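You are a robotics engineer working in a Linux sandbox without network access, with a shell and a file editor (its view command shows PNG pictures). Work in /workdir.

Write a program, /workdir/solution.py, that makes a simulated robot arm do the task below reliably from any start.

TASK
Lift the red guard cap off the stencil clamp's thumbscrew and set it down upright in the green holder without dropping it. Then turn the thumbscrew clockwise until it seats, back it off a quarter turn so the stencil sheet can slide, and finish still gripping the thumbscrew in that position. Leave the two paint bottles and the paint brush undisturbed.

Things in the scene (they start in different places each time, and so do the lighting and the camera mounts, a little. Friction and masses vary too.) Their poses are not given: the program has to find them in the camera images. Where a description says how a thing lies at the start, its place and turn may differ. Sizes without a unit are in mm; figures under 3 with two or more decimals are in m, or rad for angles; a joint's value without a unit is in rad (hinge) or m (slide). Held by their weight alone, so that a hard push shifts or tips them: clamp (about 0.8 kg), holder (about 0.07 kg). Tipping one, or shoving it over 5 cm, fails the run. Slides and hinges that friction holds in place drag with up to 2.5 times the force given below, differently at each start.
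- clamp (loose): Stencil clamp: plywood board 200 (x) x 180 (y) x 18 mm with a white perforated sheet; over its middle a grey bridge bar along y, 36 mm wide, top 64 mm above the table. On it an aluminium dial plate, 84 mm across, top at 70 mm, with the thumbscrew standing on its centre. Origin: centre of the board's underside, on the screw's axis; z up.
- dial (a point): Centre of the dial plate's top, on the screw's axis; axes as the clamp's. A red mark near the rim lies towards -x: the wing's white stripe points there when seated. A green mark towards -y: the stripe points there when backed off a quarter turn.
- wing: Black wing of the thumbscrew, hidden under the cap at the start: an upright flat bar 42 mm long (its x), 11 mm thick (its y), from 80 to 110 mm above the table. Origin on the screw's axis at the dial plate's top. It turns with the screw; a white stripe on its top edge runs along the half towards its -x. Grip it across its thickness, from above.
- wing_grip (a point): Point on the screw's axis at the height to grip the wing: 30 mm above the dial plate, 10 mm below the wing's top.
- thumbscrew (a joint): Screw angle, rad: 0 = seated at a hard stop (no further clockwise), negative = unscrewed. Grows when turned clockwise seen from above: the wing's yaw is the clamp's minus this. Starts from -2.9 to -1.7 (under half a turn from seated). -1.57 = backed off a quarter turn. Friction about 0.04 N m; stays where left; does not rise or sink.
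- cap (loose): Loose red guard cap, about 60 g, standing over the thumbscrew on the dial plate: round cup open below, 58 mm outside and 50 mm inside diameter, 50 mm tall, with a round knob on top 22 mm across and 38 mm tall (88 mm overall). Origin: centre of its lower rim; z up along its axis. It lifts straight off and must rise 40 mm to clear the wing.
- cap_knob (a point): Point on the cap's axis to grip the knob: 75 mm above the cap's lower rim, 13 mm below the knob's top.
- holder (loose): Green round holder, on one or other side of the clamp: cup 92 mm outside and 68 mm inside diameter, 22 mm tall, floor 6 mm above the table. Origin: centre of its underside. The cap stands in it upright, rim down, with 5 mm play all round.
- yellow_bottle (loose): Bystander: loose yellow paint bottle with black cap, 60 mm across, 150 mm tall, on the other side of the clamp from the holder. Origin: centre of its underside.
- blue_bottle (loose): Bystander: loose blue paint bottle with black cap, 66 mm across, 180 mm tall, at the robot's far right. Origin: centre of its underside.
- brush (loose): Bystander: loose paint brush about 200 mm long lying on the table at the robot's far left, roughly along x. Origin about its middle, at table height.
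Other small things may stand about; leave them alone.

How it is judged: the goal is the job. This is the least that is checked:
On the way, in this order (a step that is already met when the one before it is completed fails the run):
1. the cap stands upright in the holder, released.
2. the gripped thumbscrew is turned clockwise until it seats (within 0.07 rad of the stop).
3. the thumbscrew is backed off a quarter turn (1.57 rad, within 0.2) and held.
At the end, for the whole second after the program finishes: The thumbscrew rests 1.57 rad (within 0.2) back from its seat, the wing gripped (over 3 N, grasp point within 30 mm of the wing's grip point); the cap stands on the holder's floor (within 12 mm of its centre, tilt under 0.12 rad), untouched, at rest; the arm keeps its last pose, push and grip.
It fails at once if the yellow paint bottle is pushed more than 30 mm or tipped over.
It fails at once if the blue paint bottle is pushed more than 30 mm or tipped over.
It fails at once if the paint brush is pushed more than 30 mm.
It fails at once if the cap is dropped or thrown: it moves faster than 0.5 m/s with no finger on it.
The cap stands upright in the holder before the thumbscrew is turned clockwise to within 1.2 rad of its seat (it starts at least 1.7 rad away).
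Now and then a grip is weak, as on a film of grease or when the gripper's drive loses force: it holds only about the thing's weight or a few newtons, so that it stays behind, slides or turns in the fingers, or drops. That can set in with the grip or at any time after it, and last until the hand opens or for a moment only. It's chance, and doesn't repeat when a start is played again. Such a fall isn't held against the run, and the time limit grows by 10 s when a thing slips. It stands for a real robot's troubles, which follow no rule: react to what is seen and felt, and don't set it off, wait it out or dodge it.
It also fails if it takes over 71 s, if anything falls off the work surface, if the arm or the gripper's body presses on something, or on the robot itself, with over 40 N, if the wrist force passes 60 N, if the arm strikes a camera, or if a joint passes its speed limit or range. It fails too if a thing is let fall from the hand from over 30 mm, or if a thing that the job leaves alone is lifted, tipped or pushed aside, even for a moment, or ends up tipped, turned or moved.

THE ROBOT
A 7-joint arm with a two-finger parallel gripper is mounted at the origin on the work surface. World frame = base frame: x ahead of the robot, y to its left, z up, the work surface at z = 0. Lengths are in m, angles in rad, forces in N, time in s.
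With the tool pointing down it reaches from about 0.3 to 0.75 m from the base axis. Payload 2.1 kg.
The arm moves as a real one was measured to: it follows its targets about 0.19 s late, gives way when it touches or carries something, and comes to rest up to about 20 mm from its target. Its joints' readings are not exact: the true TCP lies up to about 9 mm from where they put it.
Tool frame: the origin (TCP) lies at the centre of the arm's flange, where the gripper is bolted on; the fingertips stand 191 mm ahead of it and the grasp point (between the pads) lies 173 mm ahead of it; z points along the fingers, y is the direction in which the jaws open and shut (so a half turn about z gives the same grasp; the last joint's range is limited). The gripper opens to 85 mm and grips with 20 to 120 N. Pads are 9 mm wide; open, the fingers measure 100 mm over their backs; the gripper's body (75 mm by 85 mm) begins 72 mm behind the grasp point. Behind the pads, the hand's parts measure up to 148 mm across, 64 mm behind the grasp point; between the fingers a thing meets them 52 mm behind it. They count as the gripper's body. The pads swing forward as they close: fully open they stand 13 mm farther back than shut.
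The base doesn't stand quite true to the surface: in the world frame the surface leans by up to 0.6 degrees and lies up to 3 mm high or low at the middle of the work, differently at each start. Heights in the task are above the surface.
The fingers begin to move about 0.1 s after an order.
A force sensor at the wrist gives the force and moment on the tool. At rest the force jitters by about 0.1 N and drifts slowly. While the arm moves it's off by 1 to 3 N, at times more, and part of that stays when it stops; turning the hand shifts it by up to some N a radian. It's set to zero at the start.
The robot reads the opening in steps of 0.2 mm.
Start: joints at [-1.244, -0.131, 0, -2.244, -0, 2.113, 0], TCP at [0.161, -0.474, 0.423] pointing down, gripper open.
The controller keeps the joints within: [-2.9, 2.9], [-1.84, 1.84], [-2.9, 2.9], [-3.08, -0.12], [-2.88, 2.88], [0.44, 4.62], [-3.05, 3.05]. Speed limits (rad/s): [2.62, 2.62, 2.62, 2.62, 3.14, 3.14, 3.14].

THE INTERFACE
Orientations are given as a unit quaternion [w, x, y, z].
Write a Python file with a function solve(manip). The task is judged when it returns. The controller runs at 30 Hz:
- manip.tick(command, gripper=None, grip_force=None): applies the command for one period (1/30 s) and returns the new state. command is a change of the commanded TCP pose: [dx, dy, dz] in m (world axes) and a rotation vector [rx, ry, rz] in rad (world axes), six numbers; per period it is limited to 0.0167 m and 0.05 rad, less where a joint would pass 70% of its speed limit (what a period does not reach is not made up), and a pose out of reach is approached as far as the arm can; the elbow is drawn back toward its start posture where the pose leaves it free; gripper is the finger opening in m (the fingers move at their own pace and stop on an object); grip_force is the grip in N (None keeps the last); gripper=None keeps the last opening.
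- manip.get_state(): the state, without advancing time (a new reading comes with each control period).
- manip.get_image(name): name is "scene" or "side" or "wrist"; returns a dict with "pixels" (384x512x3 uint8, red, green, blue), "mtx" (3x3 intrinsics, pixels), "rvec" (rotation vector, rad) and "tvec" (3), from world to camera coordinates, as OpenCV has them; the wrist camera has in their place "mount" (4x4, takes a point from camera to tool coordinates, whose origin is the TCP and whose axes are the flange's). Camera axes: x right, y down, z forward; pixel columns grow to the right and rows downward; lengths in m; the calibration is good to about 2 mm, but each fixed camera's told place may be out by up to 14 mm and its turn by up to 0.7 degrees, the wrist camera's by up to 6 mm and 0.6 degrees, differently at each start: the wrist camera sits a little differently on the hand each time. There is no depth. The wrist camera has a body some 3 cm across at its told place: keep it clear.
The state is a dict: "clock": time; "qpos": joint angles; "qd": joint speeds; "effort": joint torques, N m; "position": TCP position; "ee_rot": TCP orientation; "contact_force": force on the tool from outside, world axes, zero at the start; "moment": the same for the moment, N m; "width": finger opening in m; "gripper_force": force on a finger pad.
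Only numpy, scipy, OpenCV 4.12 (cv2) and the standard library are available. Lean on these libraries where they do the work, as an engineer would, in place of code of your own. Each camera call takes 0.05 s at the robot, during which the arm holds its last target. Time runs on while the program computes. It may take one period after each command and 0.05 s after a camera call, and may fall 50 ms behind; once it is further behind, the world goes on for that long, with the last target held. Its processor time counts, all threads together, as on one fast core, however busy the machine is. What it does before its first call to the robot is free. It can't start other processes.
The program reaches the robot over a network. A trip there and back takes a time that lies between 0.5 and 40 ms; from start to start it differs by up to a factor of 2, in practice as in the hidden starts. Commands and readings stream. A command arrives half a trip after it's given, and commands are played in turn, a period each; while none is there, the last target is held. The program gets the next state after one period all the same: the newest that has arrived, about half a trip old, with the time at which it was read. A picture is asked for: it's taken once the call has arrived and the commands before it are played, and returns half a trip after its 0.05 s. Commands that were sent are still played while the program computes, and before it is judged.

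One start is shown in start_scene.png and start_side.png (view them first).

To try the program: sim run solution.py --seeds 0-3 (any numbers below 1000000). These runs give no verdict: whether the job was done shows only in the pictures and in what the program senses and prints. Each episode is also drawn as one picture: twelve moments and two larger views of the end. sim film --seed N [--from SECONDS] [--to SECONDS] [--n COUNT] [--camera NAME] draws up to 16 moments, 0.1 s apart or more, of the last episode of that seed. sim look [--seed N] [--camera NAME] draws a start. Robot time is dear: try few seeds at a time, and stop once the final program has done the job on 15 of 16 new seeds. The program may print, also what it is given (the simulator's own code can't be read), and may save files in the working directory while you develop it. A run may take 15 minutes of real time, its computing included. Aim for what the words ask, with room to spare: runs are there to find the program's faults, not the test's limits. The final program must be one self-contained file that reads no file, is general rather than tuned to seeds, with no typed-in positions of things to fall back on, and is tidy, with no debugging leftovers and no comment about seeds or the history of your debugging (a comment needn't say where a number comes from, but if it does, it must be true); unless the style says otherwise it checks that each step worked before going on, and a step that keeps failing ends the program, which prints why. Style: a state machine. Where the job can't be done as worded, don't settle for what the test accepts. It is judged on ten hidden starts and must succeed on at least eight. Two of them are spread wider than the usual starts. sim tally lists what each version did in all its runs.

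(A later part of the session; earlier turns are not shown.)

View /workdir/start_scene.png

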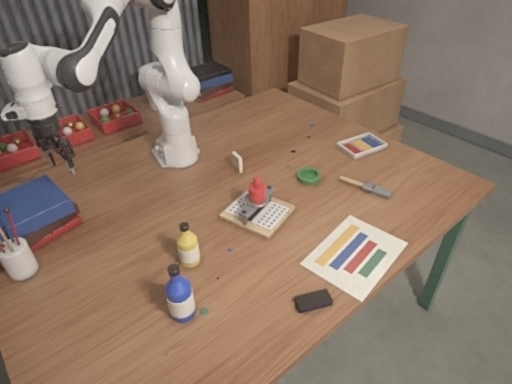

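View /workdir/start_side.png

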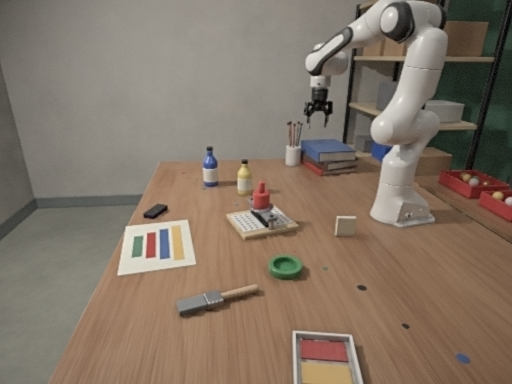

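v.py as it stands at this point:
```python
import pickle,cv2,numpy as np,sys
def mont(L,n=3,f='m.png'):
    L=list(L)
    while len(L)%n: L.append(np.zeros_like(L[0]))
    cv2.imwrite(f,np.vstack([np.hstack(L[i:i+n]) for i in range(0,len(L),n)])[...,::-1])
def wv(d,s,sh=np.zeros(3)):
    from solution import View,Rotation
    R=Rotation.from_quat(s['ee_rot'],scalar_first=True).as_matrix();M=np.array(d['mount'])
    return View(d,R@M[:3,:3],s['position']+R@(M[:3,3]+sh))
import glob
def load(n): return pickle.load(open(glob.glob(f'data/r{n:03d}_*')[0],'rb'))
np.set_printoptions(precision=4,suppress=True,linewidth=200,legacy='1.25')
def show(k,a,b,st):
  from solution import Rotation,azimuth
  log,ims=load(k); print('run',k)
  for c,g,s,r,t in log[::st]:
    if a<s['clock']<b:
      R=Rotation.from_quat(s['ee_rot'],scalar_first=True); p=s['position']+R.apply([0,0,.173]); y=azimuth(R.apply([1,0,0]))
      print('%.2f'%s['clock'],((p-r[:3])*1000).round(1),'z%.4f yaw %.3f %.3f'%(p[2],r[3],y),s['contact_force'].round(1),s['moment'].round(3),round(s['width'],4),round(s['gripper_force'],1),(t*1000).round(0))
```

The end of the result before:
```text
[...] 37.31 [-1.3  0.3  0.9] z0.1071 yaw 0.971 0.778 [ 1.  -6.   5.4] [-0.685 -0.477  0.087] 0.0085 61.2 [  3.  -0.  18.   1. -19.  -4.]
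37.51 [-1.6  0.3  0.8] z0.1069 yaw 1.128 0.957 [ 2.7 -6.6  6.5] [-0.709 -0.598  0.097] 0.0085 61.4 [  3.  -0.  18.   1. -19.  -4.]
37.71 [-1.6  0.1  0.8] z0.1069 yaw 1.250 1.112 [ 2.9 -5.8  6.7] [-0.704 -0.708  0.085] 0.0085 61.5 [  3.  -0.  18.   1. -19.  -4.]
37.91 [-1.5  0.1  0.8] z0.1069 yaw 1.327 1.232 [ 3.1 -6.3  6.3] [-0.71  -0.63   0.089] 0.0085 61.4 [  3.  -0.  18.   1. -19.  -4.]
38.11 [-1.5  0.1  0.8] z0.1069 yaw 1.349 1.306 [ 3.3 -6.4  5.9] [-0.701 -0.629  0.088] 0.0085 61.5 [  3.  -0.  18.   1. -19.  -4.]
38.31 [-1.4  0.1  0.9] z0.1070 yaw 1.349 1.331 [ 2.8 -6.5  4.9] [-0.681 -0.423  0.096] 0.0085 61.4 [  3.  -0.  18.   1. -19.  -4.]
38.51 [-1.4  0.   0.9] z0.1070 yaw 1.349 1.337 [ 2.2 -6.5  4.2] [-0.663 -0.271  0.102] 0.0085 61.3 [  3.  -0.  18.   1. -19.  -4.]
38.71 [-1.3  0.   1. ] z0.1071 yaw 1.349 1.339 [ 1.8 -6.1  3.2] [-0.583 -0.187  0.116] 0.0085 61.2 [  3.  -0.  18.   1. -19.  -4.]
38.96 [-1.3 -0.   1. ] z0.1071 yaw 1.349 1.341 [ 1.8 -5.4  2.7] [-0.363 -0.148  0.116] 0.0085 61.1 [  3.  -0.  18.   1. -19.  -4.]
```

```bash
cd /workdir; cat > inj.py <<'E'


# ---- development fault injection: let the cap go part-way along the carry
_step = Arm.step; _carry = Job.carry_cap; _drop = {}
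def _c(self):
    if 't' not in _drop:
        _drop['t'] = self.arm.clock + np.random.default_rng(int(self.cap[0] * 1e3)).uniform(*DROP); print('INJECT drop at', _drop['t'])
    return _carry(self)
def _s(self):
    if 't' in _drop and 0 < self.clock - _drop['t'] < 0.3:
        o = self.opening; self.opening = 0.024; _step(self); self.opening = o
    else: _step(self)
Job.carry_cap = _c; Arm.step = _s
E
(cat solution.py inj.py rec.py; echo "DROP=(0.2,1.8)") > dev.py; sim run dev.py --seeds 6-9 | grep -v "DBG.*\(held\|screw\|seat\|shift\)"
```

```text
seed 6: ran (29.48 s, 0.05 s of it while the program computed)
  peaks (forces smoothed over 0.04 s; joint_speed as a share of its limit): {'wrist_N': 2.92, 'joint_speed': 0.4}
  printed:
    DBG 11.2583 in hand [ 0.0009  0.0002 -0.0282] 0.6111111111111112
    INJECT drop at 12.34236317649243
    12.9 s: CARRY_CAP: the cap fell
    17.7 s: FIND_LOST_CAP: no upright cap in sight
    21.3 s: FIND_LOST_CAP: no upright cap in sight
    24.7 s: FIND_LOST_CAP: no upright cap in sight
    28.1 s: giving up in FIND_LOST_CAP: no upright cap in sight
    data/r017_eacb.pkl
seed 7: ran (46.26 s, 0.06 s of it while the program computed)
  peaks (forces smoothed over 0.04 s; joint_speed as a share of its limit): {'wrist_N': 3.36, 'joint_speed': 0.52}
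  printed:
    13.4 s: LIFT_CAP: the cap slipped and was set back
    DBG 17.1417 in hand [ 0.0005  0.     -0.0311] 0.5833333333333334
    INJECT drop at 17.825235411186032
    18.4 s: CARRY_CAP: the cap fell
    24.8 s: FIND_LOST_CAP: no upright cap in sight
    31.4 s: FIND_LOST_CAP: no upright cap in sight
    38.1 s: FIND_LOST_CAP: no upright cap in sight
    44.9 s: giving up in FIND_LOST_CAP: no upright cap in sight
    data/r019_5d30.pkl
seed 8: ran (23.32 s, 0.06 s of it while the program computed)
  peaks (forces smoothed over 0.04 s; joint_speed as a share of its limit): {'wrist_N': 3.08, 'joint_speed': 0.41}
  printed:
    DBG 11.6917 in hand [ 0.0005 -0.0004 -0.0317] 0.6666666666666666
    INJECT drop at 13.026863452713641
    13.6 s: CARRY_CAP: the cap fell
    17.1 s: FIND_LOST_CAP: no upright cap in sight
    19.4 s: FIND_LOST_CAP: no upright cap in sight
    20.7 s: FIND_LOST_CAP: no upright cap in sight
    22.0 s: giving up in FIND_LOST_CAP: no upright cap in sight
    data/r016_9b8b.pkl
seed 9: ran (42.65 s, 0.07 s of it while the program computed)
  peaks (forces smoothed over 0.04 s; joint_speed as a share of its limit): {'wrist_N': 5.92, 'joint_speed': 0.49}
  printed:
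    DBG 11.5917 in hand [ 0.0002  0.0001 -0.0281] 0.6111111111111112
    INJECT drop at 13.293922850803249
    DBG 13.4083 in hand [-0.0002  0.     -0.0281] 0.5833333333333334
    13.8 s: CARRY_CAP: the cap fell
    21.9 s: FIND_LOST_CAP: no upright cap in sight
    29.4 s: FIND_LOST_CAP: no upright cap in sight
    35.3 s: FIND_LOST_CAP: no upright cap in sight
    41.3 s: giving up in FIND_LOST_CAP: no upright cap in sight
    data/r018_f25d.pkl
seed 6 drawn, picture: /workdir/pics/film_22_6.png
seed 7 drawn, picture: /workdir/pics/film_22_7.png
seed 8 drawn, picture: /workdir/pics/film_22_8.png
seed 9 drawn, picture: /workdir/pics/film_22_9.png
4 run
```

```bash
cd /workdir; python3 -c "
from v import *
L=[]
for k in (17,19,16,18):
  log,ims=load(k)
  i=[j for j,x in enumerate(ims) if x[0]=='scene'][1]
  L+=[x[1]['pixels'] for x in ims[i:i+4]]
mont(L,4)
show(19,11.5,13.6,2)
"
```

View /workdir/m.png

```text
run 19
11.54 [2.1 0.3 2.4] z0.1555 yaw -1.289 -1.293 [ 0.2 -0.3 -0.2] [-0.004 -0.039 -0.   ] 0.05 0.0 [  0.   6.  12.  19. -13.   5.]
11.61 [1.8 0.4 2.1] z0.1553 yaw -1.289 -1.293 [ 0.3 -0.6  0.1] [-0.007 -0.039  0.003] 0.05 0.0 [ -1.   6.  11.  19. -12.   6.]
11.68 [1.3 0.4 1.6] z0.1548 yaw -1.289 -1.293 [ 0.2 -0.4  0.1] [-0.004 -0.034  0.001] 0.05 0.0 [ -1.   6.  11.  19. -12.   6.]
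11.74 [0.6 0.4 0.9] z0.1541 yaw -1.289 -1.293 [-0.2 -0.6 -0.1] [ 0.004 -0.03   0.003] 0.05 0.0 [ -1.   6.  11.  19. -12.   6.]
11.81 [0.  0.4 0.4] z0.1536 yaw -1.289 -1.293 [ 0.1 -0.3 -0.3] [ 0.005 -0.028 -0.004] 0.05 0.0 [ -1.   6.  11.  20. -12.   7.]
11.88 [-0.4  0.4  0.1] z0.1533 yaw -1.289 -1.293 [-0.1  0.1 -0.2] [ 0.006 -0.027 -0.009] 0.05 0.0 [ -1.   6.  11.  20. -12.   7.]
11.94 [-0.5  0.3 -0.1] z0.1531 yaw -1.289 -1.293 [ 0.2 -0.2 -0.2] [-0.002 -0.023 -0.003] 0.05 0.0 [ -1.   5.  11.  20. -12.   7.]
12.01 [-0.6  0.3 -0.1] z0.1530 yaw -1.289 -1.293 [ 0.2 -0.1 -0.2] [ 0.008 -0.039 -0.002] 0.05 0.0 [ -1.   5.  11.  20. -12.   8.]
12.07 [-0.6  0.3 -0. ] z0.1532 yaw -1.289 -1.293 [ 0.2 -0.  -0.3] [ 0.009 -0.034 -0.004] 0.0415 0.0 [ -1.   5.  11.  20. -13.   8.]
12.14 [-0.5  0.3  0.1] z0.1533 yaw -1.289 -1.293 [ 0.1 -0.  -0.2] [ 0.008 -0.037  0.003] 0.0316 0.0 [ -0.   5.  11.  20. -13.   8.]
12.21 [-0.5  0.3  0.2] z0.1534 yaw -1.289 -1.293 [-0.7 -0.2  4.2] [0.034 0.023 0.004] 0.0216 7.0 [ -0.   5.  11.  20. -13.   9.]
12.28 [-0.3  0.4  1.4] z0.1545 yaw -1.289 -1.293 [ 0.2 -0.3 -0.6] [-0.001  0.007  0.005] 0.0202 40.3 [ -0.   5.  10.  20. -13.   9.]
12.34 [-0.3  0.4  1.6] z0.1547 yaw -1.289 -1.293 [ 0.4  0.  -0.6] [ 0.008 -0.07   0.004] 0.0202 40.3 [  0.   4.  10.  21. -13.   9.]
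12.41 [-0.7  0.4  0.9] z0.1544 yaw -1.289 -1.293 [ 0.3 -0.2 -0.3] [-0.032 -0.008 -0.008] 0.0202 39.8 [  0.   4.  10.  21. -13.  10.]
12.47 [-0.9  0.3 -1.7] z0.1542 yaw -1.289 -1.293 [ 0.3 -0.3 -0.3] [ 0.012 -0.117 -0.   ] 0.0205 33.5 [  0.   4.  10.  21. -13.  10.]
12.54 [-0.9  0.3 -5.8] z0.1544 yaw -1.289 -1.293 [-0.2 -0.3 -1.5] [ 0.007 -0.008 -0.002] 0.0214 10.1 [  1.   4.   9.  21. -14.  10.]
12.61 [-0.3  0.4 -6.9] z0.1558 yaw -1.289 -1.293 [ 0.2 -0.2 -2.2] [0.004 0.    0.002] 0.0214 9.8 [  1.   4.   9.  21. -14.  11.]
12.68 [ 1.5  0.6 -1.6] z0.1592 yaw -1.289 -1.293 [ 0.3  0.5 -0.9] [ 0.016 -0.023  0.005] 0.0214 9.6 [  1.   4.   9.  21. -13.  11.]
12.74 [3.1 0.6 4.5] z0.1626 yaw -1.289 -1.293 [ 0.2 -0.   0.2] [0.02  0.008 0.003] 0.0214 9.5 [  1.   4.   8.  21. -12.  11.]
12.81 [3.2 0.6 7.9] z0.1632 yaw -1.289 -1.293 [ 0.7 -0.   0.2] [ 0.006 -0.116 -0.006] 0.0214 9.5 [  0.   3.   8.  21. -11.  12.]
12.88 [1.5 0.5 7.8] z0.1613 yaw -1.289 -1.293 [-0.4  0.5 -0.3] [ 0.012 -0.033  0.005] 0.0214 9.5 [-0.  3.  8. 21. -9. 12.]
12.94 [-0.8  0.4  5.1] z0.1583 yaw -1.289 -1.293 [-0.5  0.  -0.3] [-0.003 -0.043  0.003] 0.0214 9.5 [-1.  3.  8. 21. -8. 13.]
13.01 [-2.9  0.3  2.1] z0.1553 yaw -1.289 -1.293 [ 0.4 -0.6  0.1] [-0.084 -0.157  0.001] 0.0214 9.5 [-0.  3.  8. 21. -8. 13.]
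13.07 [-3.   0.2  0.6] z0.1538 yaw -1.289 -1.293 [ 0.7 -0.3  0.8] [ 0.009 -0.218 -0.   ] 0.0214 9.9 [ 0.  3.  8. 21. -8. 13.]
13.14 [-2.9  0.2 -0.1] z0.1533 yaw -1.293 -1.293 [ 0.2 -0.1  0.8] [ 0.021 -0.151 -0.004] 0.0214 9.9 [ 1.  3.  7. 21. -8. 13.]
13.21 [-2.9  0.1 -0.1] z0.1534 yaw -1.293 -1.293 [ 0.4 -0.1  0.7] [ 0.026 -0.157 -0.001] 0.0214 9.6 [ 1.  3.  8. 21. -9. 13.]
13.28 [-2.9  0.1 -0.2] z0.1533 yaw -1.293 -1.293 [-0.  -0.1  0. ] [ 0.007 -0.027 -0.005] 0.0299 0.0 [ 2.  3.  8. 21. -9. 13.]
13.34 [-2.9 -0.  -0.2] z0.1533 yaw -1.293 -1.293 [ 0.2 -0.4  0.2] [-0.002 -0.03   0.001] 0.0399 0.0 [ 4.  3.  8. 22. -9. 13.]
13.41 [-2.9 -0.2 -0.3] z0.1532 yaw -1.293 -1.293 [ 0.1 -0.3  0.2] [ 0.003 -0.039  0.   ] 0.0492 0.0 [ 5.  3.  8. 22. -9. 14.]
13.47 [-3.  -0.3 -0. ] z0.1531 yaw -1.293 -1.294 [ 0.2 -0.2  0.1] [-0.001 -0.04  -0.002] 0.05 0.0 [ 5.  3.  8. 22. -9. 14.]
13.54 [-3.  -0.4 -0.2] z0.1530 yaw -1.293 -1.294 [ 0.1 -0.4 -0.1] [-0.003 -0.043 -0.009] 0.05 0.0 [  6.   3.   8.  22. -10.  14.]
```

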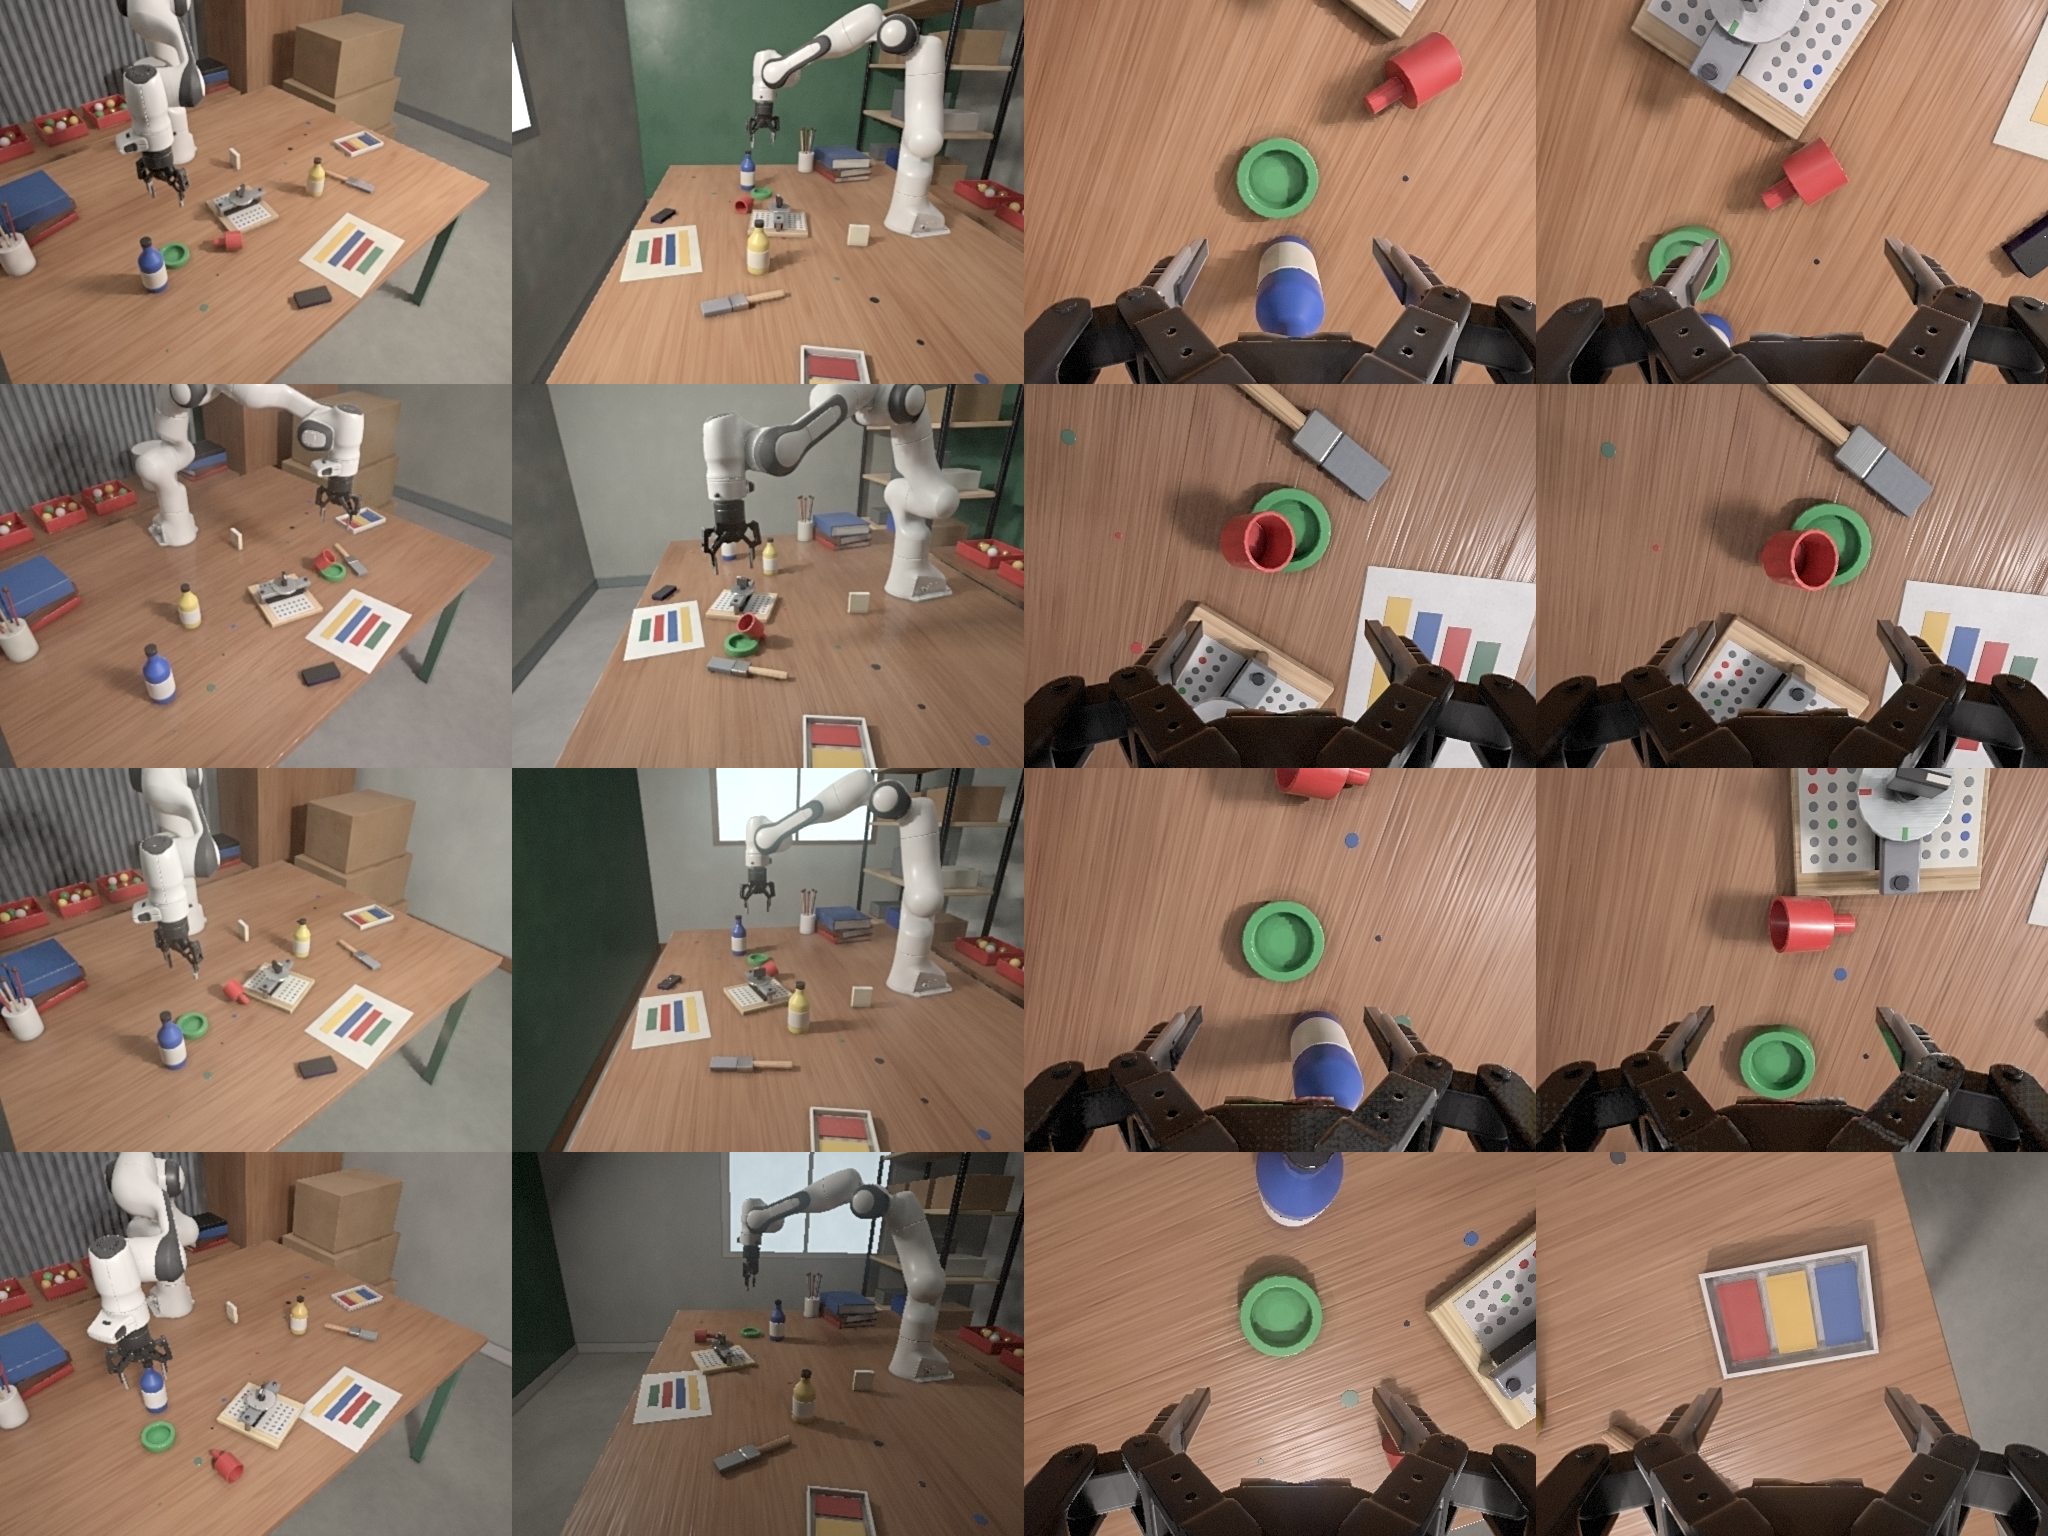

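```bash
cd /workdir; cat > slips.py <<'E'
from v import *
import sys
for k in range(int(sys.argv[1]),int(sys.argv[2])+1):
    log,ims=load(k); t0=None; ev=[]
    for c,g,s,r,t in log:
        f=s['gripper_force']
        if g!=0: t0=None; continue
        if t0 is None and f>30: t0=s['clock']; last=-9
        if t0 is not None and f<25:
            if s['clock']-last>.2: ev.append([round(s['clock'],1),'after',round(s['clock']-t0,2),'F',round(f,1),'w',round(s['width'],4),'dur',0])
            last=s['clock']; ev[-1][-1]=round(last-ev[-1][0],2); ev[-1][4]=min(ev[-1][4],round(f,1))
    print(k,glob.glob(f'data/r{k:03d}_*')[0],ev)
E
cat solution.py rec.py > dev.py; sim run dev.py --seeds 10-17 | grep -v "DBG.*\(held\|screw\|in hand\|holder \[.*\] 0\.\)" | cut -c1-170; python3 slips.py 20 27
```

```text
seed 10: ran (37.99 s)
  peaks (forces smoothed over 0.04 s; joint_speed as a share of its limit): {'wrist_N': 7.79, 'joint_speed': 0.41}
  printed:
    DBG 7.1917 shift [-0.0056 -0.0039  0.    ] cap [0.5602 0.014  0.1178] holder [ 0.4698 -0.2243  0.0212] [array([ 0.5727, -0.4349,  0.115 ])] -1.2553735071391354
    DBG 15.5167 down [ 0.0003  0.0005 -0.0014] True
    DBG 17.4833 check [0.0005 0.0012 0.0366] 0.7638888888888888
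    DBG shift [-0.0062 -0.0036  0.    ] [0.5605 0.0148 0.068 ] 1.907877438073702 -1.8702753214250531
    DBG 33.1583 seat True -0.013484035045263298 [0.08 0.08 0.08 0.08 0.08 0.07 0.07 0.08 0.07 0.07 0.07 0.07 0.07 0.06 0.08 0.08 0.07 0.07 0.08 0.08 0.08 0.08 0.08 0.07 0
    36.7 s: done, thumbscrew held at -1.55 rad
    data/r021_37f9.pkl
seed 11: ran (40.89 s)
  peaks (forces smoothed over 0.04 s; joint_speed as a share of its limit): {'wrist_N': 12.62, 'joint_speed': 0.41}
  printed:
    DBG 7.7917 shift [-0.0068  0.0032  0.    ] cap [ 0.5864 -0.0933  0.1159] holder [ 0.6212 -0.352   0.0253] [array([ 0.5877, -0.4648,  0.115 ])] -1.7963605541941756
    DBG 18.075 down [ 0.0002  0.0001 -0.0031] True
    DBG 19.65 check [0.0016 0.0029 0.0397] 0.7222222222222222
    DBG shift [-0.0075  0.0032  0.    ] [ 0.5878 -0.0941  0.066 ] 1.9013169195150141 -2.0247287672827627
    DBG 36.05 seat True -0.005885013744595158 [0.04 0.04 0.04 0.04 0.05 0.03 0.04 0.04 0.04 0.04 0.04 0.03 0.04 0.04 0.05 0.05 0.05 0.05 0.04 0.05 0.05 0.05 0.05 0.04 0.0
    39.6 s: done, thumbscrew held at -1.57 rad
    data/r023_344c.pkl
seed 12: ran (39.42 s)
  peaks (forces smoothed over 0.04 s; joint_speed as a share of its limit): {'wrist_N': 9.2, 'joint_speed': 0.41}
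  printed:
    DBG 7.0917 shift [-0.      0.0002  0.    ] cap [ 0.491  -0.0361  0.1244] holder [ 0.5135 -0.3606  0.0352] [array([ 0.6588, -0.4429,  0.115 ])] -1.2458900769582324
    DBG 16.075 down [ 0.0001  0.0002 -0.0012] True
    DBG 17.6083 check [-0.0003  0.0001  0.0346] 0.8611111111111112
    DBG shift [-0.0003 -0.      0.    ] [ 0.4921 -0.0349  0.0745] 2.434503797190895 -2.5131419116620966
    DBG 34.6167 seat True -0.01715352445457624 [0.09 0.08 0.09 0.08 0.08 0.08 0.09 0.09 0.08 0.09 0.09 0.09 0.09 0.08 0.07 0.08 0.08 0.08 0.08 0.08 0.09 0.08 0.09 0.09 0.
    38.1 s: done, thumbscrew held at -1.53 rad
    data/r020_74d5.pkl
seed 13: ran (40.38 s)
  peaks (forces smoothed over 0.04 s; joint_speed as a share of its limit): {'wrist_N': 10.86, 'joint_speed': 0.52}
  printed:
    DBG 9.9583 shift [-0.0017  0.0039  0.    ] cap [0.6014 0.0787 0.123 ] holder [0.6092 0.3403 0.0286] [array([ 0.6327, -0.474 ,  0.115 ])] -1.2277249338292169
    DBG 19.0083 down [0.0001 0.0001 0.0001] True
    DBG 20.6833 check [0.0007 0.0002 0.0346] 0.6666666666666666
    DBG shift [-0.0015  0.0041  0.    ] [0.6018 0.078  0.0731] 1.7415940719264458 -1.5837444666301677
    DBG 35.55 seat True 0.029611193745886943 [0.1  0.09 0.09 0.09 0.09 0.1  0.09 0.09 0.09 0.09 0.09 0.09 0.09 0.08 0.09 0.09 0.09 0.08 0.09 0.09 0.1  0.09 0.09 0.09 0.09
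    39.1 s: done, thumbscrew held at -1.57 rad
    data/r022_e877.pkl
seed 14: ran (34.72 s)
  peaks (forces smoothed over 0.04 s; joint_speed as a share of its limit): {'wrist_N': 10.65, 'joint_speed': 0.4}
  printed:
    DBG 6.6833 shift [-0.0045  0.0014  0.    ] cap [ 0.501  -0.1284  0.1219] holder [ 0.386  -0.3755  0.0277] [array([ 0.6063, -0.3787,  0.115 ])] -1.2040258438622289
    DBG 16.1417 down [-0.0001  0.0001 -0.0025] True
    DBG 17.7083 check [ 0.0001 -0.0002  0.0339] 0.8333333333333334
    DBG shift [-0.0036  0.0026  0.    ] [ 0.5016 -0.1301  0.072 ] -0.6000002383273089 0.35254071486036404
    DBG 29.9167 seat True 0.0031831632839636193 [0.08 0.08 0.08 0.08 0.08 0.07 0.08 0.07 0.08 0.07 0.08 0.08 0.08 0.08 0.08 0.08 0.08 0.08 0.08 0.07 0.07 0.07 0.08 0.08 0
     0.11 0.13 0.16]
    33.4 s: done, thumbscrew held at -1.54 rad
    data/r024_8099.pkl
seed 15: ran (39.98 s)
  peaks (forces smoothed over 0.04 s; joint_speed as a share of its limit): {'wrist_N': 10.07, 'joint_speed': 0.54}
  printed:
    DBG 9.6583 shift [-0.0019 -0.0051  0.    ] cap [0.5074 0.0924 0.1226] holder [0.4729 0.3573 0.0278] [array([ 0.6286, -0.4783,  0.115 ])] -1.0885837416927808
    DBG 19.0417 down [0.0004 0.0005 0.0017] True
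    DBG 20.6083 check [0.0009 0.0003 0.0373] 0.6944444444444444
    DBG shift [-0.0016 -0.0051  0.    ] [0.5082 0.0941 0.0726] 1.4552493819304266 -1.2837767477122828
    DBG 35.1833 seat True 0.02016301217980776 [0.04 0.03 0.03 0.04 0.03 0.04 0.03 0.03 0.04 0.04 0.05 0.03 0.04 0.03 0.05 0.03 0.04 0.04 0.04 0.04 0.04 0.03 0.04 0.04 0.0
     0.11]
    38.7 s: done, thumbscrew held at -1.53 rad
    data/r026_a861.pkl
seed 16: ran (42.38 s)
  peaks (forces smoothed over 0.04 s; joint_speed as a share of its limit): {'wrist_N': 12.02, 'joint_speed': 0.53}
  printed:
    DBG 9.75 shift [-0.0051 -0.0005  0.    ] cap [0.5962 0.0091 0.1265] holder [0.5186 0.2955 0.0279] [array([ 0.6147, -0.3998,  0.115 ])] -1.2410737963689236
    DBG 18.975 down [-0.0001 -0.0002  0.0001] True
    DBG 20.475 check [ 0.0007 -0.      0.0364] 0.6666666666666666
    DBG shift [-0.0051  0.0001  0.    ] [0.596  0.0104 0.0766] 2.5389380551770655 -2.490255949538134
    DBG 37.55 seat True -0.003143852560623772 [0.09 0.08 0.08 0.08 0.09 0.08 0.08 0.08 0.09 0.09 0.09 0.09 0.09 0.09 0.09 0.1  0.09 0.09 0.08 0.09 0.09 0.09 0.1  0.09 0.1
    41.1 s: done, thumbscrew held at -1.56 rad
    data/r025_b5af.pkl
seed 17: ran (39.28 s)
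  peaks (forces smoothed over 0.04 s; joint_speed as a share of its limit): {'wrist_N': 9.02, 'joint_speed': 0.4}
  printed:
    DBG 8.1583 shift [0.0014 0.     0.    ] cap [ 0.6712 -0.0701  0.1254] holder [ 0.6326 -0.3302  0.0334] [array([ 0.6357, -0.456 ,  0.115 ])] -1.2347766336488788
    DBG 17.1417 down [ 0.0013 -0.0002 -0.002 ] True
    DBG 18.8167 check [ 0.0016 -0.0002  0.0336] 0.7777777777777778
    DBG shift [ 0.0016 -0.0001  0.    ] [ 0.6723 -0.0693  0.0756] 1.649392076666187 -1.6957650413774181
    DBG 34.45 seat True -0.0019195690679678357 [0.05 0.06 0.05 0.05 0.04 0.05 0.06 0.04 0.05 0.06 0.05 0.05 0.05 0.05 0.04 0.04 0.03 0.04 0.05 0.05 0.05 0.05 0.05 0.05 0.
    38.0 s: done, thumbscrew held at -1.61 rad
    data/r027_7c38.pkl
seed 10 drawn, picture: /workdir/pics/film_30_10.png
seed 11 drawn, picture: /workdir/pics/film_30_11.png
seed 12 drawn, picture: /workdir/pics/film_30_12.png
seed 13 drawn, picture: /workdir/pics/film_30_13.png
seed 14 drawn, picture: /workdir/pics/film_30_14.png
seed 15 drawn, picture: /workdir/pics/film_30_15.png
seed 16 drawn, picture: /workdir/pics/film_30_16.png
seed 17 drawn, picture: /workdir/pics/film_30_17.png
8 run
20 data/r020_74d5.pkl []
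21 data/r021_37f9.pkl []
22 data/r022_e877.pkl []
23 data/r023_344c.pkl []
24 data/r024_8099.pkl []
25 data/r025_b5af.pkl []
26 data/r026_a861.pkl []
27 data/r027_7c38.pkl []
```

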